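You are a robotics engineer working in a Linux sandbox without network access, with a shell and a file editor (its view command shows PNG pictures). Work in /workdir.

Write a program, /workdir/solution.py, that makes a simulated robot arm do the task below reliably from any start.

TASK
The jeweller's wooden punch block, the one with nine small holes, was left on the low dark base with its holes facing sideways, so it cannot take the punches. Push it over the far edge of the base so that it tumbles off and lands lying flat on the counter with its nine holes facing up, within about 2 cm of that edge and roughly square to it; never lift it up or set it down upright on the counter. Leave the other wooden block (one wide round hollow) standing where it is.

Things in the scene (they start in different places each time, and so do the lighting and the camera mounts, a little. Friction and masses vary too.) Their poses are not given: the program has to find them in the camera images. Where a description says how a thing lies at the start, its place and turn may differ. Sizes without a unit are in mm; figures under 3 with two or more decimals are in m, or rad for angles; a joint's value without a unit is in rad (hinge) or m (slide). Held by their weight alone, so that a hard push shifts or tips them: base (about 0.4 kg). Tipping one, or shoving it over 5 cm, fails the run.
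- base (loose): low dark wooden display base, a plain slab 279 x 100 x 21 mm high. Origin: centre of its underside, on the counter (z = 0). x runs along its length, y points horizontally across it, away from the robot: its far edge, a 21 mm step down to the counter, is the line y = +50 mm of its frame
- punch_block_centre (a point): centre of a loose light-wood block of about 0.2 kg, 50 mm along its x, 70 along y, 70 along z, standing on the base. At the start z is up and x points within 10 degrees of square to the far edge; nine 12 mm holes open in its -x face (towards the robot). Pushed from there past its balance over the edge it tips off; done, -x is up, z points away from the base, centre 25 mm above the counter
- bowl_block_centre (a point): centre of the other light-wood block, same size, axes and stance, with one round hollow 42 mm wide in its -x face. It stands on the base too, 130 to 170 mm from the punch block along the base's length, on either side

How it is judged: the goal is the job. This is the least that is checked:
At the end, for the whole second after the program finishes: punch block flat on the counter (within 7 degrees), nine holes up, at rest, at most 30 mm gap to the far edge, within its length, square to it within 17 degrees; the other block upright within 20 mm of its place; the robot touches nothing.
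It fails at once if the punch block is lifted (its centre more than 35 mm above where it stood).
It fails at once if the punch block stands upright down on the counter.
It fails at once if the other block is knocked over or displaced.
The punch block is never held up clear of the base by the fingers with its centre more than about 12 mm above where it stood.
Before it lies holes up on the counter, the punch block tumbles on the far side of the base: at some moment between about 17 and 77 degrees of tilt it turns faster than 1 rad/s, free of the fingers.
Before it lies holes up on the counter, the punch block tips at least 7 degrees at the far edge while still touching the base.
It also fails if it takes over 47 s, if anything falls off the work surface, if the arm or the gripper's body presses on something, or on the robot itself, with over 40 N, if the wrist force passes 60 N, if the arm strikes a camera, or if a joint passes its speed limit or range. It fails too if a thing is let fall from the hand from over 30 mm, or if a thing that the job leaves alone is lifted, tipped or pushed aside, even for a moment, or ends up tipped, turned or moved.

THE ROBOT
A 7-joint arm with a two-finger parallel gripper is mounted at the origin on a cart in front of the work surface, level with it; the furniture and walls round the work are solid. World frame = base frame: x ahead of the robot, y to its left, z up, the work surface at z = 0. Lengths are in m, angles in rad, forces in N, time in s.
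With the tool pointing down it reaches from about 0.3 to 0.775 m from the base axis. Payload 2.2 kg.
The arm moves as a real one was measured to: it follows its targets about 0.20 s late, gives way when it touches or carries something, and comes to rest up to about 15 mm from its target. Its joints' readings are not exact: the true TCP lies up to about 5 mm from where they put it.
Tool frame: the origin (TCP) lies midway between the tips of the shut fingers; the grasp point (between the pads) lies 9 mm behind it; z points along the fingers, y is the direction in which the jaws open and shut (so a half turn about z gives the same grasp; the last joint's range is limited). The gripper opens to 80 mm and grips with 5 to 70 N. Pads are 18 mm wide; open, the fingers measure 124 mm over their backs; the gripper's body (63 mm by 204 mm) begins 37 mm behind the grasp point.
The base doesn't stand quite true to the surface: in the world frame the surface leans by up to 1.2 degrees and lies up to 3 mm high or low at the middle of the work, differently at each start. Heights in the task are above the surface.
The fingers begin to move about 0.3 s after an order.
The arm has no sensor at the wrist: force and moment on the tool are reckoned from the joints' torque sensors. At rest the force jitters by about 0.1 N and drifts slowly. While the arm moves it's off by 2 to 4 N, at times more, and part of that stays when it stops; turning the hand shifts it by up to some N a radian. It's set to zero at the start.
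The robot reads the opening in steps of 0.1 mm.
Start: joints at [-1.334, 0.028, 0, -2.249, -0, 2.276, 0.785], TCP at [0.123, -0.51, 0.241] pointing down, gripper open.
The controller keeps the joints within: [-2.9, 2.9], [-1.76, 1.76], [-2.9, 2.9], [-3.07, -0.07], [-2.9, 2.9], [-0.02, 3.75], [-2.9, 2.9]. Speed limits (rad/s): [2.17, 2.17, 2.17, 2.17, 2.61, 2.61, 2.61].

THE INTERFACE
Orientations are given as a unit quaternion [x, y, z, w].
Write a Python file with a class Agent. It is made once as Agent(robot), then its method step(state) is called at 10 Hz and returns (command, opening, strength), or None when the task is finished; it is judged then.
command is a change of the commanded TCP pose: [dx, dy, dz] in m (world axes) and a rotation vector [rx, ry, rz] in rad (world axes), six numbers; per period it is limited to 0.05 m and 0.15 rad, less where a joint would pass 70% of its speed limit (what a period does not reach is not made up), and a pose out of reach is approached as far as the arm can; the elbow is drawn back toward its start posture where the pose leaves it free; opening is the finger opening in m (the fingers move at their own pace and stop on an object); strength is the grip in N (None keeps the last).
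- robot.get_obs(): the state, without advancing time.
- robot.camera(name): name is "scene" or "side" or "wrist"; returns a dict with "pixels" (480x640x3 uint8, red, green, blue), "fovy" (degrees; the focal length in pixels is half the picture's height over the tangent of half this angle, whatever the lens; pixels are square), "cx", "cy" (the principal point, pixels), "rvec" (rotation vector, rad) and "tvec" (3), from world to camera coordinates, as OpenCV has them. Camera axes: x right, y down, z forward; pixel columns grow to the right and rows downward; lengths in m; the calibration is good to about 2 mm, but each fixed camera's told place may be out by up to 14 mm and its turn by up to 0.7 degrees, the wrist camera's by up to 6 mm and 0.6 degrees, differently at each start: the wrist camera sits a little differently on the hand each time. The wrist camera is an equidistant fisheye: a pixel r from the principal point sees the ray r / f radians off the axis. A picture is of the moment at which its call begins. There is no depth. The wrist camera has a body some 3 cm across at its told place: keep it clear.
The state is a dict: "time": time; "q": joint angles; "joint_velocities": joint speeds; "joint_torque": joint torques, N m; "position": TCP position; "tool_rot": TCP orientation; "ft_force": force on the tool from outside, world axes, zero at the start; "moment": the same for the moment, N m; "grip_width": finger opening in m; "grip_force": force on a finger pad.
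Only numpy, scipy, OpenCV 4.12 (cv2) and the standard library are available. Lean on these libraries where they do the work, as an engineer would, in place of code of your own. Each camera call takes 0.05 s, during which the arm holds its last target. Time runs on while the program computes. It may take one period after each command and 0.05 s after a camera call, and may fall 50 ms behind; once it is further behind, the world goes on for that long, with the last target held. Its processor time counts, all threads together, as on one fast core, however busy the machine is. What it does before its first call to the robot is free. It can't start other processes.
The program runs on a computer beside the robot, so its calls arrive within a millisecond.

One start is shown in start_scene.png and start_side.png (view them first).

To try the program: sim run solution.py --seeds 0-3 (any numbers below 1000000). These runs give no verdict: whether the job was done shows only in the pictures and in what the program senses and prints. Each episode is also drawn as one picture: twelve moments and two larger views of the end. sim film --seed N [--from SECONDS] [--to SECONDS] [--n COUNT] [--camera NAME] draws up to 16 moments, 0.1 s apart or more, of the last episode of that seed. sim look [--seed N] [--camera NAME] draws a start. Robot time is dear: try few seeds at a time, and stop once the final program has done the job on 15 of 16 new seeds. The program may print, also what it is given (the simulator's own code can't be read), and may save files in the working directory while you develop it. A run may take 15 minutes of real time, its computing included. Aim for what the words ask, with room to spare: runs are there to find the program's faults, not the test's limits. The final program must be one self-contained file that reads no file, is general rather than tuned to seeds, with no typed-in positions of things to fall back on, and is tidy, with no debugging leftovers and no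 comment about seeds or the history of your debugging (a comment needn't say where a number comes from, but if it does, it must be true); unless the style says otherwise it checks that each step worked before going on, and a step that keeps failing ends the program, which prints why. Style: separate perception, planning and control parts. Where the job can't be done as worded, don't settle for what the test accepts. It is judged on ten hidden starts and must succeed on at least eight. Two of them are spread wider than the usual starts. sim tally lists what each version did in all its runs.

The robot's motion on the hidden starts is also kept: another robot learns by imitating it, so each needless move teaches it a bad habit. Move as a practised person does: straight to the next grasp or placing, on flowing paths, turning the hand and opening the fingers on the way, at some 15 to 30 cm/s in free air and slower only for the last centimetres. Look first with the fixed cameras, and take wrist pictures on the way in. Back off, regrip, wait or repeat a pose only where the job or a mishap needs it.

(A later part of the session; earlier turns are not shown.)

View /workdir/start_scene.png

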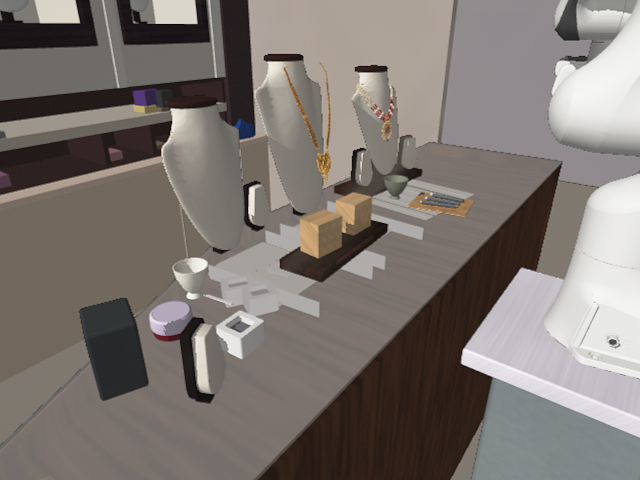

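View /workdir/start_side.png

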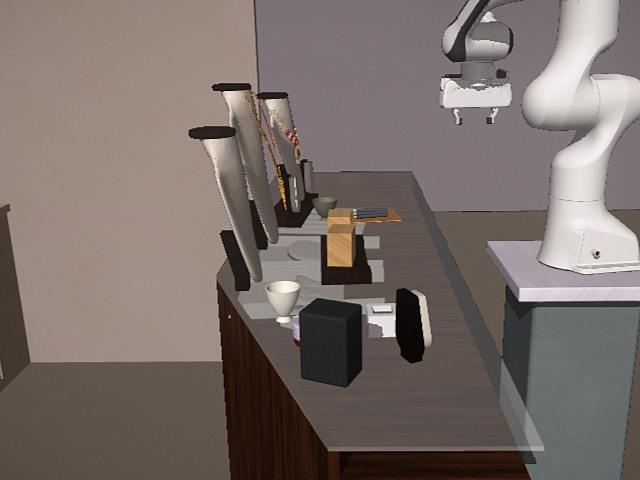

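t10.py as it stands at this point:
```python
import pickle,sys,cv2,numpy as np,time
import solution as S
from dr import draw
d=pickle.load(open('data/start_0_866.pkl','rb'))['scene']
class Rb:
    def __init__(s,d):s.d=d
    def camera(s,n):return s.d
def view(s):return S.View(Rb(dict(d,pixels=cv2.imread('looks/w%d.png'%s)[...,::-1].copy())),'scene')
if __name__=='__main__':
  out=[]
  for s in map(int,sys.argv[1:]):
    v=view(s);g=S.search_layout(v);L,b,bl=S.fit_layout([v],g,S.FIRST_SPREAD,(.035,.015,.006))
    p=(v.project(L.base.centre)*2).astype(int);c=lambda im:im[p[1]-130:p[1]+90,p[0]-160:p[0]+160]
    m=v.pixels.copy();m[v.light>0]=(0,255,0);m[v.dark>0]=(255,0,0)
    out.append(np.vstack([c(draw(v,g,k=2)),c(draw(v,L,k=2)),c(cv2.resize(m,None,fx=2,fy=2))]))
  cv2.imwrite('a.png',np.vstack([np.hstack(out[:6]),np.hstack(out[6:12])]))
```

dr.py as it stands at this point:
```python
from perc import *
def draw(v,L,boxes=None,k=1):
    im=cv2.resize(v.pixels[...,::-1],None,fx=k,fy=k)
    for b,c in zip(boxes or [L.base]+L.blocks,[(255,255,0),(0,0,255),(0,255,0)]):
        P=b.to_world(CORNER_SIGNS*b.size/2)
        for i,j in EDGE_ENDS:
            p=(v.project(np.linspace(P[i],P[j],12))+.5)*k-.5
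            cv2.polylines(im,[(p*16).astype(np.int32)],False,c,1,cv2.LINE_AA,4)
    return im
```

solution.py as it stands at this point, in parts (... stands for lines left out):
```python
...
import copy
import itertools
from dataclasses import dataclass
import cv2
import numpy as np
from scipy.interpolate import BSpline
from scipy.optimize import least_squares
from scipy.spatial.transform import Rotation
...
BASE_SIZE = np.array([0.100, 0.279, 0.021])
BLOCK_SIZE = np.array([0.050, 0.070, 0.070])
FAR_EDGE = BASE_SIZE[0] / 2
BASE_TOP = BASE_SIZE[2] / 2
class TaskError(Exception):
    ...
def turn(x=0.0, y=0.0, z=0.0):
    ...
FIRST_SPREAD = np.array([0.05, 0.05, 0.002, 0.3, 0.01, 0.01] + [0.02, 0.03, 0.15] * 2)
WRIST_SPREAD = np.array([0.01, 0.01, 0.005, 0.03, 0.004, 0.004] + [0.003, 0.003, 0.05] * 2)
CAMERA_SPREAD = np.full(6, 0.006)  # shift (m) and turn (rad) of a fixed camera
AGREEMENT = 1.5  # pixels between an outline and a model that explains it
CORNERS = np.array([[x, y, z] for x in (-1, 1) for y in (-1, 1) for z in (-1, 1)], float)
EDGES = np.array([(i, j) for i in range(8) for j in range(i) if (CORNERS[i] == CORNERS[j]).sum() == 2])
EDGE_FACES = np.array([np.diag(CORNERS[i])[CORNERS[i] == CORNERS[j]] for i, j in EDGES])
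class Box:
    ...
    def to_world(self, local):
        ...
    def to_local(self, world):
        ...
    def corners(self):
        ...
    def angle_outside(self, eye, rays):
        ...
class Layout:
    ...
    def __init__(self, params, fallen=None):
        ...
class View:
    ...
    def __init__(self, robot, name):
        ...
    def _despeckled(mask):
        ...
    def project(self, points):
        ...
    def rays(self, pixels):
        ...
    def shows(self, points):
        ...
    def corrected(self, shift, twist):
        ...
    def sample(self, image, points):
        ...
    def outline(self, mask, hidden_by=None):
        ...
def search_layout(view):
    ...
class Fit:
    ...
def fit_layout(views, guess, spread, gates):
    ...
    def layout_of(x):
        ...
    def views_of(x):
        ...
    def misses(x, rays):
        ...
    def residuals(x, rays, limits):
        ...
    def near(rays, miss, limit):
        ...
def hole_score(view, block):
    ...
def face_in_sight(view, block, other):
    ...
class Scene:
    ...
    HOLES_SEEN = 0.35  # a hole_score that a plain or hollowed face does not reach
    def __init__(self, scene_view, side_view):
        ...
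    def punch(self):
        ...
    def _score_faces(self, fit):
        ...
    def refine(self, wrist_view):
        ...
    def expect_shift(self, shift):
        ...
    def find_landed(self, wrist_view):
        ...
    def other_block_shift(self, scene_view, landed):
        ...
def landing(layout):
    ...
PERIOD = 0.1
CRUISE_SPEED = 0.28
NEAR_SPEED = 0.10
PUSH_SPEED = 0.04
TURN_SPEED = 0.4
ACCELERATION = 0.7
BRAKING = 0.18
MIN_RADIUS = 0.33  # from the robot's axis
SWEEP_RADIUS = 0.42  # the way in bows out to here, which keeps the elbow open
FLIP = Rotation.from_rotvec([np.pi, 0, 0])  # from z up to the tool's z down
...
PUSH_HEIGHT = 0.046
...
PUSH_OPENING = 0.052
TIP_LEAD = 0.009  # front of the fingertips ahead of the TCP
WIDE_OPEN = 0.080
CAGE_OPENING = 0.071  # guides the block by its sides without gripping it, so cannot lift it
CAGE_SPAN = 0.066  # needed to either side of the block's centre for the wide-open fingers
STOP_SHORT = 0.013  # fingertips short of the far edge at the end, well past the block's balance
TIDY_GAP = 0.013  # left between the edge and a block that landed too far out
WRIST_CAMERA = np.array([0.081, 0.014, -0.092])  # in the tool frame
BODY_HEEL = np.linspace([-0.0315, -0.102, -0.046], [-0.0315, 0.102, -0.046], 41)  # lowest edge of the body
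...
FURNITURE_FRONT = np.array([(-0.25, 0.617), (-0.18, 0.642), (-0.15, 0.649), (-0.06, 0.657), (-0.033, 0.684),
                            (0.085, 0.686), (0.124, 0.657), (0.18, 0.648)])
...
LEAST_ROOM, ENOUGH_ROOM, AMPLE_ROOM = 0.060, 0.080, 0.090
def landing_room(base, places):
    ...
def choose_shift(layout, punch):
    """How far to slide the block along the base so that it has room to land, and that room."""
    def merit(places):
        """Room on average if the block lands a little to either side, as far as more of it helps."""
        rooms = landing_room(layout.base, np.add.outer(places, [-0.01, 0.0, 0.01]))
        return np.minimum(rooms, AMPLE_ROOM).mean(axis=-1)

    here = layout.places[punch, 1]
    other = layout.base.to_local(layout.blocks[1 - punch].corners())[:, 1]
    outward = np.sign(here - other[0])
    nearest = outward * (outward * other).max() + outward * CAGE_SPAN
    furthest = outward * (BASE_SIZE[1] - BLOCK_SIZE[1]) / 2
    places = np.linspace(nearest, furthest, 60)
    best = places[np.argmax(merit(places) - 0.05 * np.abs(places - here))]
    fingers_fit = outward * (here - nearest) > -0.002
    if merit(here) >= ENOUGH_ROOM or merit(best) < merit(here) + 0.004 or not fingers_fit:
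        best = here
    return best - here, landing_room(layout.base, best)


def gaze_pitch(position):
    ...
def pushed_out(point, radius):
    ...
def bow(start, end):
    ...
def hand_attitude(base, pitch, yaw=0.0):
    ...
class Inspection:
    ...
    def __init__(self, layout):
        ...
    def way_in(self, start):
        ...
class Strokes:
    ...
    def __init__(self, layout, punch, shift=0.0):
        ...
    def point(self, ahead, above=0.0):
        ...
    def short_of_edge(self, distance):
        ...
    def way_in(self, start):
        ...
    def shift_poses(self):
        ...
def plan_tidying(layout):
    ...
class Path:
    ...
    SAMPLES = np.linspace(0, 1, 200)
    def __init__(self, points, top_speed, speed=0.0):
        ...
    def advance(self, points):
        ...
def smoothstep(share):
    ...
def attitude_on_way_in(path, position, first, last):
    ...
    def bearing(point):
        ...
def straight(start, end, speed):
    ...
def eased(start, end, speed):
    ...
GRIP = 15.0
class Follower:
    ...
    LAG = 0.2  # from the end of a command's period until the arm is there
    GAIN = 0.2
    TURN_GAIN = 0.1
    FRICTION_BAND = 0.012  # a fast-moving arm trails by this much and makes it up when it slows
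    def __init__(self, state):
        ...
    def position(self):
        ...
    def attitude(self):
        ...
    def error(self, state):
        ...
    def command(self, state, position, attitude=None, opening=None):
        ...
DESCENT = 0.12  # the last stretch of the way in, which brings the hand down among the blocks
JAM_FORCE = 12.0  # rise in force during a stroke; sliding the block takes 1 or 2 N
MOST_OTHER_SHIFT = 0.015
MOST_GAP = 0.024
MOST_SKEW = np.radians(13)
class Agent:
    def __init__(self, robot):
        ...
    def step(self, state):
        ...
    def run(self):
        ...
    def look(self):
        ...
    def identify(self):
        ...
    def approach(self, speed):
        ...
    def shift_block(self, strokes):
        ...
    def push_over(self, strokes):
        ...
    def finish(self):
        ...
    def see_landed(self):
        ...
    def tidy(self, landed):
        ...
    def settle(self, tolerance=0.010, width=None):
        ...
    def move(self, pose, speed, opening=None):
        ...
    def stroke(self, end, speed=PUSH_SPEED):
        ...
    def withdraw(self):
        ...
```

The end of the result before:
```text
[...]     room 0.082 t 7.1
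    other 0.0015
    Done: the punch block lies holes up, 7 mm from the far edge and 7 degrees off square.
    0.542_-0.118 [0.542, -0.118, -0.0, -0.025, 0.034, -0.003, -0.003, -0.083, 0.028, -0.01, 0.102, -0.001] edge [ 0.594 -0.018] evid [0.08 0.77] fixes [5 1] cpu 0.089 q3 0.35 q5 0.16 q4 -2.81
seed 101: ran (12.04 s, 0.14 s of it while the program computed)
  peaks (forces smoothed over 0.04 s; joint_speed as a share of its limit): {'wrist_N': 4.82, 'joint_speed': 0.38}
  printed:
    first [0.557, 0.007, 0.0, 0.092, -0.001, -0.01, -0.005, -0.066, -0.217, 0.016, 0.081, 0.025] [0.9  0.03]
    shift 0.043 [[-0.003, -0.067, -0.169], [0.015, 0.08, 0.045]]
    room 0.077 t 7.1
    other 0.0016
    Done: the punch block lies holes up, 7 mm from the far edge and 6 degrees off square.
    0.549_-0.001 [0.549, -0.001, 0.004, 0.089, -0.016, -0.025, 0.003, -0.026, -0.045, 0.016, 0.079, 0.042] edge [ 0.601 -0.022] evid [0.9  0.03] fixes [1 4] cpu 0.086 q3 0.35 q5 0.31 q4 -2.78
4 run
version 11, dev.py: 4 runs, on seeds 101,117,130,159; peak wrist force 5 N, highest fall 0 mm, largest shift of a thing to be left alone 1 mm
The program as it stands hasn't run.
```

```bash
cd /workdir; sed -i 's/merit(here) + 0.004/merit(here) + 0.002/' solution.py; cat solution.py; awk 'length>120' solution.py; python3 -m pyflakes solution.py
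```

```text
"""Push the nine-hole punch block over the far edge of its base so that it lands holes up.

Perception fits boxes of known size to the outlines of light and dark wood in the pictures.
Planning turns that layout into one flowing path that ends in a level push.
Control follows the path, and the Agent checks each stage before it starts the next.
"""
import copy
import itertools
from dataclasses import dataclass

import cv2
import numpy as np
from scipy.interpolate import BSpline
from scipy.optimize import least_squares
from scipy.spatial.transform import Rotation

# In every frame of the base and the standing blocks, x points to the far edge and z up.
BASE_SIZE = np.array([0.100, 0.279, 0.021])
BLOCK_SIZE = np.array([0.050, 0.070, 0.070])
FAR_EDGE = BASE_SIZE[0] / 2
BASE_TOP = BASE_SIZE[2] / 2


class TaskError(Exception):
    """A step that cannot be completed; the message says why."""


def turn(x=0.0, y=0.0, z=0.0):
    """Rotation matrix of a rotation vector."""
    return cv2.Rodrigues(np.array([x, y, z], float))[0]


# ------------------------------------------------------------------ perception

# How far each parameter of a Layout may be expected to move in a fit.
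FIRST_SPREAD = np.array([0.05, 0.05, 0.002, 0.3, 0.01, 0.01] + [0.02, 0.03, 0.15] * 2)
WRIST_SPREAD = np.array([0.01, 0.01, 0.005, 0.03, 0.004, 0.004] + [0.003, 0.003, 0.05] * 2)
CAMERA_SPREAD = np.full(6, 0.006)  # shift (m) and turn (rad) of a fixed camera
AGREEMENT = 1.5  # pixels between an outline and a model that explains it

CORNERS = np.array([[x, y, z] for x in (-1, 1) for y in (-1, 1) for z in (-1, 1)], float)
EDGES = np.array([(i, j) for i in range(8) for j in range(i) if (CORNERS[i] == CORNERS[j]).sum() == 2])
EDGE_FACES = np.array([np.diag(CORNERS[i])[CORNERS[i] == CORNERS[j]] for i, j in EDGES])


@dataclass
class Box:
    centre: np.ndarray
    axes: np.ndarray
    size: np.ndarray

    def to_world(self, local):
        return self.centre + np.asarray(local) @ self.axes.T

    def to_local(self, world):
        return (np.asarray(world) - self.centre) @ self.axes

    def corners(self):
        return self.to_world(CORNERS * self.size / 2)

    def angle_outside(self, eye, rays):
        """Angle by which each ray from the eye passes outside (+) or inside (-) the outline."""
        eye, half = self.to_local(eye), self.size / 2
        facing = EDGE_FACES @ eye > np.abs(EDGE_FACES) @ half
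        ends = (CORNERS * half - eye)[EDGES[facing[:, 0] != facing[:, 1]]]
        normals = np.cross(ends[:, 0], ends[:, 1])
        normals *= (np.sign(normals @ eye) / np.linalg.norm(normals, axis=1))[:, None]
        return (normals @ self.axes.T @ rays.T).max(axis=0)


class Layout:
    """The base and the two blocks.

    params: the base's x, y, z, yaw and two angles of lean, then each block's x, y and yaw
    in the base's frame. The block numbered `fallen`, if any, lies on the counter with its
    -x face up; otherwise the blocks stand on the base.
    """

    def __init__(self, params, fallen=None):
        self.params = p = np.array(params, float)
        self.fallen = fallen
        self.places = p[6:].reshape(2, 3)
        axes = turn(p[4], p[5]) @ turn(z=p[3])
        self.base = Box(p[:3] + axes[:, 2] * BASE_TOP, axes, BASE_SIZE)
        self.blocks = []
        for k, (x, y, yaw) in enumerate(self.places):
            z, stance = BASE_TOP + BLOCK_SIZE[2] / 2, turn(z=yaw)
            if k == fallen:
                z, stance = BLOCK_SIZE[0] / 2 - BASE_TOP, stance @ turn(y=np.pi / 2)
            self.blocks.append(Box(self.base.to_world([x, y, z]), axes @ stance, BLOCK_SIZE))


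class View:
    """One picture with its camera model and its masks of light and of dark wood."""

    def __init__(self, robot, name):
        shot = robot.camera(name)
        self.pixels = shot["pixels"]
        self.fisheye = name == "wrist"
        self.focal = self.pixels.shape[0] / 2 / np.tan(np.radians(shot["fovy"]) / 2)
        self.principal = np.array([shot["cx"], shot["cy"]])
        self.rot = turn(*shot["rvec"])
        self.eye = -self.rot.T @ shot["tvec"]
        hsv = cv2.cvtColor(cv2.GaussianBlur(self.pixels, (3, 3), 0.7), cv2.COLOR_RGB2HSV)
        glaring = cv2.inRange(hsv, (18, 35, 228), (36, 255, 255))
        shaded = cv2.inRange(hsv, (14, 65, 45), (25, 255, 255))
        light = cv2.inRange(hsv, (11, 70, 85), (33, 255, 255)) | glaring | shaded
        dark = cv2.inRange(hsv, (0, 35, 0), (22, 255, 88)) | cv2.inRange(hsv, (172, 35, 0), (180, 255, 88))
        self.light, self.dark = self._despeckled(light), self._despeckled(dark & ~light)

    @staticmethod
    def _despeckled(mask):
        kernel = np.ones((3, 3), np.uint8)
        return cv2.morphologyEx(cv2.morphologyEx(mask, cv2.MORPH_OPEN, kernel), cv2.MORPH_CLOSE, kernel)

    def project(self, points):
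        cam = (points - self.eye) @ self.rot.T
        if self.fisheye:
            radial = np.maximum(np.hypot(cam[..., 0], cam[..., 1]), 1e-9)
            scale = np.arctan2(radial, cam[..., 2]) / radial
        else:
            scale = 1 / np.maximum(cam[..., 2], 1e-6)
        return self.principal + self.focal * cam[..., :2] * scale[..., None]

    def rays(self, pixels):
        offset = (pixels - self.principal) / self.focal
        radial = np.maximum(np.linalg.norm(offset, axis=1, keepdims=True), 1e-9)
        angle = radial if self.fisheye else np.arctan(radial)
        return np.hstack([offset / radial * np.sin(angle), np.cos(angle)])

    def shows(self, points):
        pixels = self.project(points)
        return bool((pixels > 0).all() and (pixels < self.light.shape[::-1]).all())

    def corrected(self, shift, twist):
        """The same picture from a camera that is shifted and turned a little."""
        view = copy.copy(self)
        view.eye, view.rot = self.eye + shift, self.rot @ turn(*twist)
        return view

    def sample(self, image, points):
        """Values of an image at a 2-D array of world points; zero outside the picture."""
        return cv2.remap(image, self.project(points).astype(np.float32), None, cv2.INTER_LINEAR)

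    def outline(self, mask, hidden_by=None):
        """Rays (camera axes) through the outer contours of a mask, except where something cuts it off."""
        contours, _ = cv2.findContours(mask, cv2.RETR_EXTERNAL, cv2.CHAIN_APPROX_NONE)
        points = np.vstack([np.empty((0, 1, 2), int)] + [c for c in contours if len(c) > 40])[:, 0]
        usable = np.zeros(mask.shape, bool)
        usable[2:-2, 2:-2] = True
        if hidden_by is not None:
            usable &= cv2.dilate(hidden_by, np.ones((7, 7), np.uint8)) == 0
        return self.rays(points[usable[points[:, 1], points[:, 0]]].astype(float))


def search_layout(view):
    """Rough layout: the best pair of light blocks on dark wood within the arm's reach."""
    grid = np.mgrid[0.25:0.78:0.008, -0.45:0.45:0.008].reshape(2, -1).T
    feet = np.column_stack([grid, np.full(len(grid), BASE_SIZE[2])])[:, None]
    body = np.vstack([CORNERS * BLOCK_SIZE * k for k in (0.2, 0.42)]) + [0, 0, BLOCK_SIZE[2] / 2]
    toward = view.eye[:2] - grid
    heading = np.arctan2(toward[:, 1], toward[:, 0])[:, None] + np.linspace(-0.9, 0.9, 5)
    apron = 0.055 * np.stack([np.cos(heading), np.sin(heading), np.zeros_like(heading)], axis=-1)
    score = (view.sample(view.light, feet + body).mean(axis=1)
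             + 0.5 * view.sample(view.dark, feet + apron).mean(axis=1)) / 255
    best = np.argsort(-score)[:400]
    apart = grid[best][:, None] - grid[best][None]
    spacing = np.linalg.norm(apart, axis=-1)
    paired = (spacing > 0.105) & (spacing < BASE_SIZE[1] - BLOCK_SIZE[1]) & (apart[..., 1] > 0.6 * spacing)
    total = (score[best][:, None] + score[best][None]) * paired
    i, j = np.unravel_index(total.argmax(), total.shape)
    if total[i, j] < 1.6:
        raise TaskError("the two wooden blocks are not seen on the base")
    middle = (grid[best[i]] + grid[best[j]]) / 2
    yaw = np.arctan2(-apart[i, j, 0], apart[i, j, 1])
    return Layout([*middle, 0, yaw, 0, 0, 0, -spacing[i, j] / 2, 0, 0, spacing[i, j] / 2, 0])


@dataclass
class Fit:
    layout: Layout
    views: list  # with the poses of fixed cameras corrected
    base_support: float  # length of outline (m) that agrees with the base
    block_support: np.ndarray  # and with each block


def fit_layout(views, guess, spread, gates):
    """Fit the layout to the outlines in the views, letting fixed cameras' poses give a little.

    There is one round per gate; outline points further than the gate (m) from the model
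    belong to other things.
    """
    outlines = [(v.outline(v.light), v.outline(v.dark, v.light)) for v in views]
    pixel_sizes = [np.linalg.norm(v.eye - guess.base.centre) / v.focal for v in views]
    scale = np.concatenate([spread] + [CAMERA_SPREAD for v in views if not v.fisheye])

    def layout_of(x):
        return Layout(guess.params + x[:len(spread)] * spread, guess.fallen)

    def views_of(x):
        corrections = iter((x * scale)[len(spread):].reshape(-1, 2, 3))
        return [v if v.fisheye else v.corrected(*next(corrections)) for v in views]

    def misses(x, rays):
        """Per view, in pixels: how the light rays miss each block, and the dark rays the base."""
        layout = layout_of(x)
        for view, (light, dark) in zip(views_of(x), rays):
            blocks = np.array([block.angle_outside(view.eye, light @ view.rot) for block in layout.blocks])
            base = layout.base.angle_outside(view.eye, dark @ view.rot)
            # A contour runs half a pixel inside the edge of its mask.
            yield blocks * view.focal + 0.5, base * view.focal + 0.5

    def residuals(x, rays, limits):
        parts = [x]
        for (blocks, base), limit in zip(misses(x, rays), limits):
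            miss, soft = np.concatenate([blocks.min(axis=0), base]), limit / 4
            parts.append(np.sign(miss) * soft * np.sqrt(np.log1p((miss / soft) ** 2)))  # Cauchy loss
        return np.concatenate(parts)

    def near(rays, miss, limit):
        rays = rays[np.abs(miss) < limit]
        return rays[::len(rays) // 200 + 1]

    x = np.zeros(len(scale))
    for gate in gates:
        limits = [max(gate / size, 2.0) for size in pixel_sizes]
        rays = [(near(light, blocks.min(axis=0), limit), near(dark, base, limit))
                for (light, dark), (blocks, base), limit in zip(outlines, misses(x, outlines), limits)]
        x = least_squares(residuals, x, args=(rays, limits), max_nfev=6, ftol=1e-2).x
    support = sum(size * np.array([np.sum(np.abs(miss) < AGREEMENT) for miss in (base, *blocks)])
                  for (blocks, base), size in zip(misses(x, outlines), pixel_sizes))
    return Fit(layout_of(x), views_of(x), support[0], support[1:])


def hole_score(view, block):
    """How well the shading on the -x face repeats at the holes' 20 mm pitch: 0 not, 1 exactly.

    Only cells in different rows and columns are compared, as edges and grain repeat along those.
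    """
    y, z = np.meshgrid(*[np.linspace(-0.0295, 0.0295, 60)] * 2)
    points = block.to_world(np.stack([np.full_like(y, -BLOCK_SIZE[0] / 2), y, z], axis=-1))
    face = view.sample(view.pixels, points).mean(axis=2)
    face -= cv2.GaussianBlur(face, (0, 0), 5)
    face = np.tanh(face / (2 * np.median(np.abs(face)) + 0.1))  # so that a shadow's edge cannot dominate
    cells = face.reshape(3, 20, 3, 20).swapaxes(1, 2).reshape(9, -1)
    covariance = np.cov(cells) + 1e-6 * np.eye(9)
    deviation = np.sqrt(np.diag(covariance))
    row, column = np.divmod(np.arange(9), 3)
    unaligned = (row[:, None] != row) & (column[:, None] != column)
    return (covariance / np.outer(deviation, deviation))[unaligned].mean()


def face_in_sight(view, block, other):
    """Whether the block's -x face is in the picture, not edge-on and not behind the other block."""
    centre = block.to_world([-BLOCK_SIZE[0] / 2, 0, 0])
    sight = centre - view.eye
    distance = np.linalg.norm(sight)
    pixels_across = BLOCK_SIZE[1] * view.focal * (sight @ block.axes[:, 0]) / distance ** 2
    hidden = (np.linalg.norm(other.centre - view.eye) < distance
              and other.angle_outside(view.eye, sight[None] / distance)[0] < 0)
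    return pixels_across > 5 and view.shows(centre) and not hidden


class Scene:
    """What the cameras have shown so far: the layout, and which block has the nine holes."""

    HOLES_SEEN = 0.35  # a hole_score that a plain or hollowed face does not reach

    def __init__(self, scene_view, side_view):
        gates = (0.035, 0.015, 0.006)
        first = fit_layout([scene_view], search_layout(scene_view), FIRST_SPREAD, gates)
        both = fit_layout([scene_view, side_view], first.layout, FIRST_SPREAD, gates)
        if both.base_support < 0.2 or both.block_support.min() < 0.1:
            raise TaskError("the base and blocks do not match the fixed cameras' pictures")
        self.layout, self.first_layout = both.layout, first.layout
        self.hole_scores = np.zeros(2)  # the best of each block so far
        self.wrist_fixes = np.zeros(2, int)  # wrist pictures in which each block was found
        self._score_faces(first)
        self._score_faces(both)

    @property
    def punch(self):
        """The punch block's number; None until its holes have been seen."""
        if self.hole_scores.max() > self.HOLES_SEEN and np.ptp(self.hole_scores) > 0.15:
            return int(self.hole_scores.argmax())
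        return None

    def _score_faces(self, fit):
        for view, k in itertools.product(fit.views, range(2)):
            block, other = fit.layout.blocks[k], fit.layout.blocks[1 - k]
            if face_in_sight(view, block, other):
                self.hole_scores[k] = max(self.hole_scores[k], hole_score(view, block))

    def refine(self, wrist_view):
        """Take in a wrist picture of the standing blocks, if it shows enough of them."""
        if not any(wrist_view.shows(block.centre) for block in self.layout.blocks):
            return
        fit = fit_layout([wrist_view], self.layout, WRIST_SPREAD, (0.025, 0.008, 0.003))
        found = fit.block_support > 0.1
        if fit.base_support > 0.12 and found.any():
            self.layout = fit.layout
            self.wrist_fixes += found
            self._score_faces(fit)

    def expect_shift(self, shift):
        """The punch block has been slid along the base and squared; it has yet to be seen there."""
        params = self.layout.params.copy()
        place = params[6:].reshape(2, 3)[self.punch]
        place[1:] = place[1] + shift, 0.0
        self.layout = Layout(params)
        self.wrist_fixes[self.punch] = 0

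    def find_landed(self, wrist_view):
        """The layout with the punch block lying holes up past the far edge; None if it is not."""
        guess = Layout(self.layout.params)
        guess.places[self.punch, [0, 2]] = FAR_EDGE + 0.015 + BLOCK_SIZE[2] / 2, 0.0
        spread = WRIST_SPREAD / 3
        spread[6:].reshape(2, 3)[self.punch] = 0.015, 0.01, 0.15
< truncated lines 319-471 >
...tude), (shifted, square), (shifted - (depth + 0.01) * self.base.axes[:, 0], square)


def plan_tidying(layout):
    """Poses from which and to which to slide the landed block, held by its sides, up to the edge.

    The hand is pitched no more than the wrist camera needs to clear the furniture, and holds
    the block far enough out for its body to clear the other block. None if no hold does both.
    """
    base, other = layout.base, layout.blocks[1 - layout.fallen]
    x, y, yaw = layout.places[layout.fallen]
    height = BLOCK_SIZE[0] - 0.013 - BASE_TOP
    for pitch, inset in itertools.product(np.radians([4, 12, 20, 28]), (0.0, 0.01, 0.02)):
        poses = [(base.to_world(np.array([across, y, height]) + turn(z=angle) @ [-inset, 0, 0]),
                  hand_attitude(base, pitch, angle))
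                 for across, angle in ((x, yaw), (FAR_EDGE + TIDY_GAP + BLOCK_SIZE[2] / 2, 0.0))]
        camera = poses[0][0] + poses[0][1].apply(WRIST_CAMERA)
        body = np.vstack([other.to_local(position + attitude.apply(BODY_HEEL)) for position, attitude in poses])
        if (camera[0] + 0.035 < np.interp(camera[1], *FURNITURE_FRONT.T)
                and (np.abs(body) - BLOCK_SIZE / 2).max(axis=1).min() > 0.006):
            return poses
    return None


class Path:
    """Positions, one per period, along a spline that is re-aimed as it goes; ends at pushing speed."""

    SAMPLES = np.linspace(0, 1, 200)

    def __init__(self, points, top_speed, speed=0.0):
        self.points, self.top_speed, self.speed = points, top_speed, speed
        self.degree = min(3, len(points) - 1)
        self.knots = np.pad(np.linspace(0, 1, len(points) - self.degree + 1), self.degree, "edge")
        self.progress = self.done = 0.0
        self.remaining = np.inf

    def advance(self, points):
        self.points = (self.points + points) / 2
        spline = BSpline(self.knots, self.points, self.degree)
        arc = np.r_[0, np.cumsum(np.linalg.norm(np.diff(spline(self.SAMPLES), axis=0), axis=1))]
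        done = np.interp(self.progress, self.SAMPLES, arc)
        room = max(arc[-1] - done - self.speed * PERIOD, 0.0)
        self.speed = min(self.speed + ACCELERATION * PERIOD, self.top_speed,
                         np.sqrt(PUSH_SPEED ** 2 + 2 * BRAKING * room))
        self.done = done + self.speed * PERIOD
        self.progress, self.remaining = np.interp(self.done, arc, self.SAMPLES), arc[-1] - self.done
        return spline(self.progress)


def smoothstep(share):
    share = np.clip(share, 0.0, 1.0)
    return share * share * (3 - 2 * share)


def attitude_on_way_in(path, position, first, last):
    """The hand's attitude, blended in the plane of the arm.

    It turns about its own axis early, and pitches to bring the blocks into the wrist camera's
    view. Any further tilt waits until the descent: higher up it would swing the wrist and
    elbow through a singularity.
    """
    def bearing(point):
        return Rotation.from_rotvec([0, 0, np.arctan2(point[1], point[0])])

    first, last = ((bearing(point).inv() * attitude * FLIP).as_euler("XYZ")
                   for point, attitude in ((path.points[0], first), (path.points[-1], last)))
    early = smoothstep(path.done / max(path.done + path.remaining - 0.06, 0.05))
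    late = smoothstep(1 - path.remaining / min(0.13, path.done + path.remaining))
    shares = np.array([early, smoothstep(path.done / 0.15), early])
    gaze = first + shares * (np.array([0, -gaze_pitch(position), last[2]]) - first)
    return bearing(position) * Rotation.from_euler("XYZ", gaze + late * (last - gaze)) * FLIP


def straight(start, end, speed):
    """Positions, one per period, along a line at a steady speed."""
    steps = max(1, int(np.ceil(np.linalg.norm(end - start) / (speed * PERIOD))))
    return np.linspace(start, end, steps + 1)[1:]


def eased(start, end, speed):
    """Poses, one per period, from rest at one pose to rest at another, at this mean speed."""
    shift, twist = end[0] - start[0], end[1] * start[1].inv()
    steps = int(max(np.linalg.norm(shift) / speed, twist.magnitude() / TURN_SPEED) / PERIOD) + 1
    return [(start[0] + share * shift, twist ** share * start[1])
            for share in smoothstep(np.linspace(0, 1, steps + 1)[1:])]


# --------------------------------------------------------------------- control

GRIP = 15.0


class Follower:
    """Turns wanted poses into commands, and works off the arm's standing error."""

    LAG = 0.2  # from the end of a command's period until the arm is there
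    GAIN = 0.2
    TURN_GAIN = 0.1
    FRICTION_BAND = 0.012  # a fast-moving arm trails by this much and makes it up when it slows

    def __init__(self, state):
        self.opening = state["grip_width"]
        self.times = [state["time"]]
        self.positions = [np.array(state["position"])]
        self.attitudes = [Rotation.from_quat(state["tool_rot"])]

    @property
    def position(self):
        return self.positions[-1]

    @property
    def attitude(self):
        return self.attitudes[-1]

    def error(self, state):
        """From where the arm is to where it is due by now: a shift and a rotation vector."""
        due = np.interp(state["time"] - self.LAG, self.times, range(len(self.times)))
        before, after, share = int(due), int(np.ceil(due)), due % 1
        position = (1 - share) * self.positions[before] + share * self.positions[after]
        attitude = (self.attitudes[after] * self.attitudes[before].inv()) ** share * self.attitudes[before]
        return position - state["position"], (attitude * Rotation.from_quat(state["tool_rot"]).inv()).as_rotvec()

    def command(self, state, position, attitude=None, opening=None):
        attitude = self.attitude if attitude is None else attitude
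        self.opening = self.opening if opening is None else opening
        shift, twist = self.error(state)
        recent = self.positions[-3:] + [position]
        speed = np.linalg.norm(np.diff(recent, axis=0), axis=1).max() / PERIOD
        band = np.interp(speed, [0.05, 0.12], [0.0, self.FRICTION_BAND])
        shift -= np.clip(shift, -band, band)
        change = np.concatenate([position - self.position + self.GAIN * shift,
                                 (attitude * self.attitude.inv()).as_rotvec() + self.TURN_GAIN * twist])
        self.times.append(state["time"] + PERIOD)
        self.positions.append(position)
        self.attitudes.append(attitude)
        return change, self.opening, GRIP


# ------------------------------------------------------------------------ task

DESCENT = 0.12  # the last stretch of the way in, which brings the hand down among the blocks
JAM_FORCE = 12.0  # rise in force during a stroke; sliding the block takes 1 or 2 N
MOST_OTHER_SHIFT = 0.015
MOST_GAP = 0.024
MOST_SKEW = np.radians(13)


class Agent:
    def __init__(self, robot):
        self.robot = robot
        self.state = self.scene = self.arm = None
        self.job = self.run()

    def step(self, state):
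        self.state = state
        try:
            return next(self.job, None)
        except TaskError as error:
            print(f"Stopped: {error}.")
            return None

    def run(self):
        self.scene = Scene(View(self.robot, "scene"), View(self.robot, "side"))
        self.state = self.robot.get_obs()
        self.arm = Follower(self.state)
        speed = yield from self.identify()
        strokes = yield from self.approach(speed)
        try:
            if strokes.shift:
                strokes = yield from self.shift_block(strokes)
            yield from self.push_over(strokes)
        except TaskError:
            yield from self.withdraw()
            raise
        yield from self.withdraw()
        yield from self.finish()

    def look(self):
        return View(self.robot, "wrist")

    def identify(self):
        """If the fixed cameras missed the holes, head for a view of them until they are seen.

        Returns the speed that the hand has by then.
        """
        scene, start, start_attitude = self.scene, self.arm.position, self.arm.attitude
        path = Path(Inspection(scene.layout).way_in(start), CRUISE_SPEED)
        steps = looks_there = 0
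        while scene.punch is None:
            goal = Inspection(scene.layout)
            position = path.advance(goal.way_in(start))
            yield self.arm.command(self.state, position,
                                   attitude_on_way_in(path, position, start_attitude, goal.attitude), PUSH_OPENING)
            steps += 1
            if path.remaining < 0.25 and steps % 2 == 0:
                scene.refine(self.look())
                looks_there += path.remaining <= 0
            if looks_there > 4:
                raise TaskError("cannot tell which block has the nine holes")
        return path.speed

    def approach(self, speed):
        """Fly in behind the punch block, sharpening the layout with wrist pictures on the way."""
        scene, start, start_attitude = self.scene, self.arm.position, self.arm.attitude
        punch = scene.punch
        shift, room = choose_shift(scene.layout, punch)
        path = Path(Strokes(scene.layout, punch, shift).way_in(start), CRUISE_SPEED, speed)
        for steps in itertools.count(1):
            if 0.04 < path.remaining < 0.4 and steps % 3 == 0:
                scene.refine(self.look())
            if scene.punch != punch:
                raise TaskError("the pictures disagree about which block has the nine holes")
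            if path.remaining > DESCENT:
                shift, room = choose_shift(scene.layout, punch)
            elif room < LEAST_ROOM:
                raise TaskError(f"no room to land: the furniture is {room * 1000:.0f} mm from the far edge")
            strokes = Strokes(scene.layout, punch, shift)
            position = path.advance(strokes.way_in(start))
            attitude = attitude_on_way_in(path, position, start_attitude, strokes.attitude)
            yield self.arm.command(self.state, position, attitude, strokes.opening)
            if path.remaining <= 0:
                break
        if not scene.wrist_fixes[punch]:
            raise TaskError("the wrist camera did not find the punch block")
        return strokes

    def shift_block(self, strokes):
        """Slide the block along the base, between the pads, to where it has room to land."""
        scene = self.scene
        beside, shifted, behind = strokes.shift_poses()
        yield from self.settle(tolerance=0.004)
        yield from self.stroke(beside[0], 1.5 * PUSH_SPEED)
        yield from self.move(shifted, PUSH_SPEED, CAGE_OPENING)
        yield from self.move(behind, 1.5 * PUSH_SPEED, WIDE_OPEN)
        scene.expect_shift(strokes.shift)
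        for _ in range(3):
            yield self.arm.command(self.state, behind[0], opening=PUSH_OPENING)
        scene.refine(self.look())
        room = landing_room(scene.layout.base, scene.layout.places[scene.punch, 1])
        if not scene.wrist_fixes[scene.punch] or room < LEAST_ROOM:
            raise TaskError("the punch block did not slide to a place with room to land")
        return Strokes(scene.layout, scene.punch)

    def push_over(self, strokes):
        """Push until the block is seen to have tumbled, going a little further once if it has not."""
        yield from self.settle()
        for short in (STOP_SHORT, STOP_SHORT - 0.01):
            yield from self.stroke(strokes.short_of_edge(short))
            for _ in range(5):
                yield self.arm.command(self.state, self.arm.position)
                if self.scene.find_landed(self.look()):
                    return
        raise TaskError("the punch block is not seen lying holes up after the push")

    def finish(self):
        """Check how the block lies, and slide it up to the edge if it skidded far or askew."""
        landed = self.see_landed()
        gap, skew = landing(landed)
        if gap > MOST_GAP or skew > MOST_SKEW:
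            yield from self.tidy(landed)
            landed = self.see_landed()
            gap, skew = landing(landed)
        if self.scene.other_block_shift(View(self.robot, "scene"), landed) > MOST_OTHER_SHIFT:
            raise TaskError("the other block is no longer where it stood")
        report = f"lies holes up, {gap * 1000:.0f} mm from the far edge and {np.degrees(skew):.0f} degrees off square"
        if gap > MOST_GAP or skew > MOST_SKEW:
            raise TaskError(f"the punch block {report}, and could not be brought closer")
        print(f"Done: the punch block {report}.")

    def see_landed(self):
        landed = self.scene.find_landed(self.look())
        if not landed:
            raise TaskError("the punch block did not come to rest holes up")
        return landed

    def tidy(self, landed):
        """Take the lying block by its sides and slide it along the counter, where there is room to."""
        poses = plan_tidying(landed)
        if poses is None:
            return
        (position, attitude), tidied = poses
        yield from self.move((position + [0, 0, 0.03], attitude), NEAR_SPEED, WIDE_OPEN)
        yield from self.settle(tolerance=0.003)
        yield from self.move((position, attitude), PUSH_SPEED)
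        yield self.arm.command(self.state, position, opening=0.0)
        yield from self.settle(width=BLOCK_SIZE[1])
        yield from self.move(tidied, PUSH_SPEED / 2)
        yield self.arm.command(self.state, tidied[0], opening=WIDE_OPEN)
        yield from self.settle()
        yield from self.withdraw()

    def settle(self, tolerance=0.010, width=None):
        """Wait, only while the arm is off its line or the fingers are not at their width."""
        width = self.arm.opening if width is None else width
        for _ in range(25):
            if (np.linalg.norm(self.arm.error(self.state)[0]) < tolerance
                    and abs(self.state["grip_width"] - width) < 0.003):
                return
            yield self.arm.command(self.state, self.arm.position)
        raise TaskError("the hand or its fingers did not reach their place")

    def move(self, pose, speed, opening=None):
        for position, attitude in eased((self.arm.position, self.arm.attitude), pose, speed):
            yield self.arm.command(self.state, position, attitude, opening)

    def stroke(self, end, speed=PUSH_SPEED):
        free_force = np.array(self.state["ft_force"])
        for position in straight(self.arm.position, end, speed):
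            if np.linalg.norm(self.state["ft_force"] - free_force) > JAM_FORCE:
                raise TaskError("something is blocking the stroke")
            yield self.arm.command(self.state, position)

    def withdraw(self):
        """Rise clear of the block, to where the wrist camera sees all of it."""
        end = self.arm.position + self.scene.layout.base.axes @ [-0.01, 0, 0.05]
        yield from self.move((end, self.arm.attitude), NEAR_SPEED)
        for _ in range(2):
            yield self.arm.command(self.state, end)
```

```bash
cd /workdir; cat > t20.py <<'E'
import pickle,glob,sys,numpy as np,cv2,solution as S
from t10 import Rb
from scipy.optimize import least_squares
from dr import draw
np.set_printoptions(precision=1,suppress=True,linewidth=200)
ims=[]
for f in sys.argv[1:]:
    log,shots=pickle.load(open(f,'rb'));sc=S.Scene(*[S.View(Rb(s[2]),s[0]) for s in shots[:2]])
    P=shots[-1][3];sc.layout=S.Layout(P);k=int(np.argmin([np.linalg.norm(b.centre-shots[-1][4]['position']) for b in sc.layout.blocks]));sc.hole_scores=np.eye(2)[k]
    v=S.View(Rb(shots[-1][2]),'wrist');L=sc.find_landed(v)
    if not L: print(f,'none');continue
    b=L.blocks[k];r=v.outline(v.light)@v.rot;x=np.zeros(6)
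    mk=lambda x:S.Box(b.centre+L.base.axes@x[:3],L.base.axes@S.turn(*x[3:])@L.base.axes.T@b.axes,b.size)
    for g in(12,6,3):
        l=r[abs(mk(x).angle_outside(v.eye,r))*v.focal<g];x=least_squares(lambda x:mk(x).angle_outside(v.eye,l)*v.focal+.5,x,loss='soft_l1',x_scale=.01).x
    c=L.base.to_local(mk(x).corners())
    print(f,np.array(S.landing(L))*[1e3,57.3],'d',x[:3]*1e3,'tilt',np.degrees(x[3:]),'min gap %.1f'%((c[:,0].min()-.05)*1e3),len(l))
    p=v.project(b.centre).astype(int);ims.append(cv2.resize(cv2.getRectSubPix(v.pixels[...,::-1].copy(),(240,240),tuple(map(float,p))),None,fx=2,fy=2))
cv2.imwrite('a.png',np.hstack(ims[:4]))
E
python3 t20.py data/run_* old/run_0.557_0.016.pkl old/run_0.540_0.111.pkl old/run_0.443_-0.162.pkl old/run_0.459_0.047.pkl; sim film --seed 117 --from 11 --to 11.5 --n 2 --camera side
```

View /workdir/a.png

```text
data/run_0.542_-0.118.pkl [6.9 7. ] d [ 0.1 -1.   1.1] tilt [-3.  -0.5 -0. ] min gap 2.8 529
data/run_0.549_-0.001.pkl [7.  5.8] d [ 0.1 -0.3  0.3] tilt [-0.9 -0.4 -0.1] min gap 3.4 566
data/run_0.555_0.007.pkl [1.2 6.3] d [ 1.8 -1.1  3.1] tilt [-3.2 -5.4  0.1] min gap -2.9 570
data/run_0.556_0.016.pkl none
old/run_0.557_0.016.pkl [3.1 5.9] d [0.2 0.  1. ] tilt [ 0.2 -0.6  0.1] min gap -0.3 575
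old/run_0.540_0.111.pkl [ 6.7 12.1] d [0.  0.6 0.5] tilt [ 2.1 -0.4  0.1] min gap -0.1 574
old/run_0.443_-0.162.pkl [20.6  9. ] d [ 0.1 -0.   0.2] tilt [ 0.  -0.2 -0. ] min gap 15.6 624
old/run_0.459_0.047.pkl [23.3  2.5] d [ 0.2  0.4 -0.4] tilt [ 1.1 -0.7 -0. ] min gap 21.7 629
picture: /workdir/pics/part_8_117.png
```

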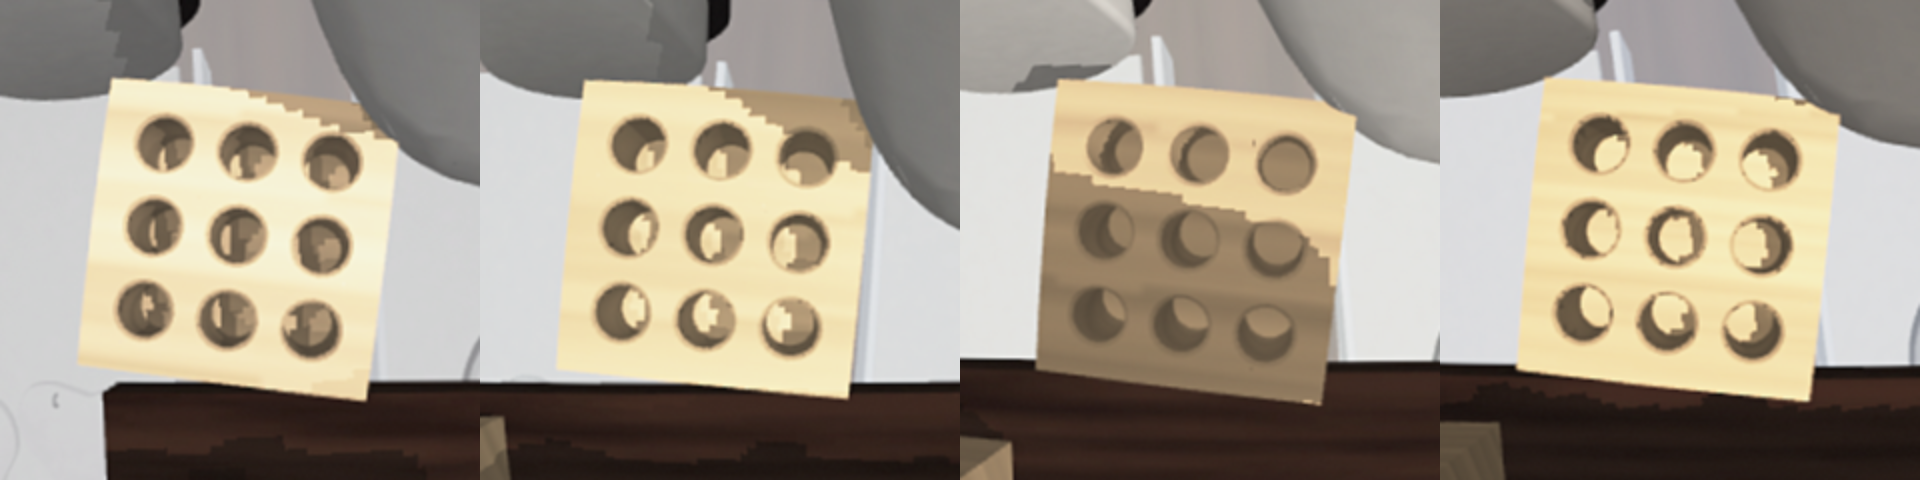

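```bash
cd /workdir; python3 - <<'E'
exec(open('ed.py').read())
rep('''        report = f"lies''','''        if gap - BLOCK_SIZE[1] / 2 * np.sin(skew) < -0.0015:
            raise TaskError("the punch block overlaps the far edge, so it is wedged rather than flat")
        report = f"lies''')
rep('''        for _ in range(3):
            yield self.arm.command(self.state, behind[0], opening=PUSH_OPENING)
        scene.refine(self.look())
''','''        for steps in range(6):
            yield self.arm.command(self.state, behind[0], opening=PUSH_OPENING)
            if steps >= 2:
                scene.refine(self.look())
            if scene.wrist_fixes[scene.punch]:
                break
''')
rep("Planning turns that layout into one flowing path that ends in a level push.\n","Planning turns that layout into one flowing path that ends in a level push; where the\nfurniture leaves no room to land, the block is first slid along the base.\n")
save()
E
sed -n '/^# -* planning/,/^def plan_tidying/p' solution.py; sim run solution.py --seeds 200-207 | grep -v drawn; sim tally | tail -2
```

```text
# -------------------------------------------------------------------- planning

PERIOD = 0.1
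CRUISE_SPEED = 0.28
NEAR_SPEED = 0.10
PUSH_SPEED = 0.04
TURN_SPEED = 0.4
ACCELERATION = 0.7
BRAKING = 0.18
MIN_RADIUS = 0.33  # from the robot's axis
SWEEP_RADIUS = 0.42  # the way in bows out to here, which keeps the elbow open
FLIP = Rotation.from_rotvec([np.pi, 0, 0])  # from z up to the tool's z down

# Pushed this high the block skids little as it tumbles, and the gripper's body passes over
# the other block.
PUSH_HEIGHT = 0.046
# The fingertips bear on the solid margins of the face: they would hook in its holes.
# So far apart, they also square the block up as it slides.
PUSH_OPENING = 0.052
TIP_LEAD = 0.009  # front of the fingertips ahead of the TCP
WIDE_OPEN = 0.080
CAGE_OPENING = 0.071  # guides the block by its sides without gripping it, so cannot lift it
CAGE_SPAN = 0.066  # needed to either side of the block's centre for the wide-open fingers
STOP_SHORT = 0.013  # fingertips short of the far edge at the end, well past the block's balance
TIDY_GAP = 0.013  # left between the edge and a block that landed too far out
WRIST_CAMERA = np.array([0.081, 0.014, -0.092])  # in the tool frame
BODY_HEEL = np.linspace([-0.0315, -0.102, -0.046], [-0.0315, 0.102, -0.046], 41)  # lowest edge of the body

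# Front line (y, x) of the fixed displays at the back of the counter, measured by touch with the
# shut fingers; it therefore already holds 13 mm of the block's half width on either side.
FURNITURE_FRONT = np.array([(-0.25, 0.617), (-0.18, 0.642), (-0.15, 0.649), (-0.06, 0.657), (-0.033, 0.684),
                            (0.085, 0.686), (0.124, 0.657), (0.18, 0.648)])
# Free counter past the far edge: too little to try, enough for the tumble, worth moving for.
LEAST_ROOM, ENOUGH_ROOM, AMPLE_ROOM = 0.060, 0.080, 0.090


def landing_room(base, places):
    """Free counter between the far edge and the furniture, for a block at each place along the base."""
    along = np.asarray(places)[..., None] + np.linspace(-0.022, 0.022, 5)
    edge = base.to_world([FAR_EDGE, 0, 0]) + along[..., None] * base.axes[:, 1]
    front = np.interp(edge[..., 1] + BLOCK_SIZE[2] * base.axes[1, 0], *FURNITURE_FRONT.T)
    return (front - edge[..., 0]).min(axis=-1) / base.axes[0, 0]


def choose_shift(layout, punch):
    """How far to slide the block along the base so that it has room to land, and that room."""
    def merit(places):
        """Room on average if the block lands a little to either side, as far as more of it helps."""
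        rooms = landing_room(layout.base, np.add.outer(places, [-0.01, 0.0, 0.01]))
        return np.minimum(rooms, AMPLE_ROOM).mean(axis=-1)

    here = layout.places[punch, 1]
    other = layout.base.to_local(layout.blocks[1 - punch].corners())[:, 1]
    outward = np.sign(here - other[0])
    nearest = outward * (outward * other).max() + outward * CAGE_SPAN
    furthest = outward * (BASE_SIZE[1] - BLOCK_SIZE[1]) / 2
    places = np.linspace(nearest, furthest, 60)
    best = places[np.argmax(merit(places) - 0.05 * np.abs(places - here))]
    fingers_fit = outward * (here - nearest) > -0.002
    if merit(here) >= ENOUGH_ROOM or merit(best) < merit(here) + 0.002 or not fingers_fit:
        best = here
    return best - here, landing_room(layout.base, best)


def gaze_pitch(position):
    """Pitch that brings the blocks into the wrist camera's view, as far as the elbow allows."""
    return np.interp(np.linalg.norm(position[:2]), [MIN_RADIUS, SWEEP_RADIUS], np.radians([4, 12]))


def pushed_out(point, radius):
    """The point, moved if need be to at least this distance from the robot's axis."""
    return point * np.array([max(1.0, radius / np.linalg.norm(point[:2]))] * 2 + [1.0])


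def bow(start, end):
    """A control point between two others that takes the hand round the robot's axis."""
    radius = min(SWEEP_RADIUS, np.linalg.norm([start[:2], end[:2]], axis=1).mean())
    middle = pushed_out((start + end) / 2, radius)
    middle[2] = 0.7 * start[2] + 0.3 * end[2]
    return middle


def hand_attitude(base, pitch, yaw=0.0):
    return Rotation.from_matrix(base.axes @ turn(z=yaw) @ turn(y=-pitch)) * FLIP


class Inspection:
    """A place short of the blocks from which the wrist camera sees both their -x faces."""

    def __init__(self, layout):
        across, along, _ = layout.places.mean(axis=0)
        self.place = pushed_out(layout.base.to_world([across - 0.145, along - 0.07, 0.21]), MIN_RADIUS)
        self.attitude = hand_attitude(layout.base, gaze_pitch(self.place))

    def way_in(self, start):
        return np.array([start, bow(start, self.place), self.place])


class Strokes:
    """The level strokes on the punch block: the push, or first a shift along the base."""

    def __init__(self, layout, punch, shift=0.0):
        self.base, self.shift = layout.base, shift
        block = layout.blocks[punch]
        _, along, yaw = layout.places[punch]
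        # The wrist camera rides ahead of the fingers; pitching the hand draws it back from the furniture.
        self.pitch = np.radians(np.interp(landing_room(self.base, along + shift), [0.08, 0.12], [18, 4]))
        self.attitude = hand_attitude(self.base, self.pitch, yaw if shift else 0.0)
        self.opening = WIDE_OPEN if shift else PUSH_OPENING
        self.heading = block.axes[:, 0] if shift else self.base.axes[:, 0]
        self.aim = block.to_world([-BLOCK_SIZE[0] / 2, 0, PUSH_HEIGHT - BLOCK_SIZE[2] / 2])
        self.face = ((block.corners() - self.aim) @ self.heading).min()

    def point(self, ahead, above=0.0):
        """TCP position with the front of the fingertips this far past the middle of the face."""
        return self.aim + (ahead - TIP_LEAD) * self.heading + above * self.base.axes[:, 2]

    def short_of_edge(self, distance):
        return self.point(FAR_EDGE - distance - self.base.to_local(self.aim)[0])

    def way_in(self, start):
        """Control points: round to behind the block, down, and level up to its face."""
        hover = pushed_out(self.point(self.face - 0.04, 0.11), MIN_RADIUS)
        return np.array([start, bow(start, hover), hover, self.point(self.face - 0.035, 0.02),
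                         self.point(self.face - 0.028), self.point(self.face - 0.008)])

    def shift_poses(self):
        """With the pads beside the block's centre; with it shifted and squared; backed out behind it."""
        depth = BLOCK_SIZE[0] / 2 + TIP_LEAD
        beside = self.point(depth)
        shifted = beside + self.shift * self.base.axes[:, 1]
        square = hand_attitude(self.base, self.pitch)
        return (beside, self.attitude), (shifted, square), (shifted - (depth + 0.01) * self.base.axes[:, 0], square)


def plan_tidying(layout):
seed 200: ran (8.41 s, 0.16 s of it while the program computed)
  peaks (forces smoothed over 0.04 s; joint_speed as a share of its limit): {'wrist_N': 1.41, 'joint_speed': 0.59}
  printed:
    Stopped: the punch block did not come to rest holes up.
seed 201: ran (9.11 s, 0.16 s of it while the program computed)
  peaks (forces smoothed over 0.04 s; joint_speed as a share of its limit): {'wrist_N': 1.42, 'joint_speed': 0.64}
  printed:
    Stopped: the punch block lies holes up, 24 mm from the far edge and 4 degrees off square, and could not be brought closer.
seed 202: ran (7.94 s, 0.14 s of it while the program computed)
  peaks (forces smoothed over 0.04 s; joint_speed as a share of its limit): {'wrist_N': 1.46, 'joint_speed': 0.39}
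  printed:
    Done: the punch block lies holes up, 19 mm from the far edge and 5 degrees off square.
seed 203: ran (12.46 s, 0.16 s of it while the program computed)
  peaks (forces smoothed over 0.04 s; joint_speed as a share of its limit): {'wrist_N': 3.41, 'joint_speed': 0.62}
  printed:
    Done: the punch block lies holes up, 23 mm from the far edge and 4 degrees off square.
seed 204: ran (9.3 s, 0.15 s of it while the program computed)
  peaks (forces smoothed over 0.04 s; joint_speed as a share of its limit): {'wrist_N': 1.67, 'joint_speed': 0.65}
  printed:
    Done: the punch block lies holes up, 16 mm from the far edge and 2 degrees off square.
seed 205: ran (8.95 s, 0.15 s of it while the program computed)
  peaks (forces smoothed over 0.04 s; joint_speed as a share of its limit): {'wrist_N': 1.43, 'joint_speed': 0.66}
  printed:
    Done: the punch block lies holes up, 23 mm from the far edge and 8 degrees off square.
seed 206: ran (8.01 s, 0.11 s of it while the program computed)
  peaks (forces smoothed over 0.04 s; joint_speed as a share of its limit): {'wrist_N': 1.69, 'joint_speed': 0.59}
  printed:
    Done: the punch block lies holes up, 22 mm from the far edge and 8 degrees off square.
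seed 207: ran (7.77 s, 0.17 s of it while the program computed)
  peaks (forces smoothed over 0.04 s; joint_speed as a share of its limit): {'wrist_N': 1.43, 'joint_speed': 0.39}
  printed:
    Done: the punch block lies holes up, 18 mm from the far edge and 11 degrees off square.
8 run
version 11, dev.py: 4 runs, on seeds 101,117,130,159; peak wrist force 5 N, highest fall 0 mm, largest shift of a thing to be left alone 1 mm
version 12, solution.py as it stands: 8 runs, on seeds 200-207; peak wrist force 3 N, highest fall 2 mm, largest shift of a thing to be left alone 0 mm
```

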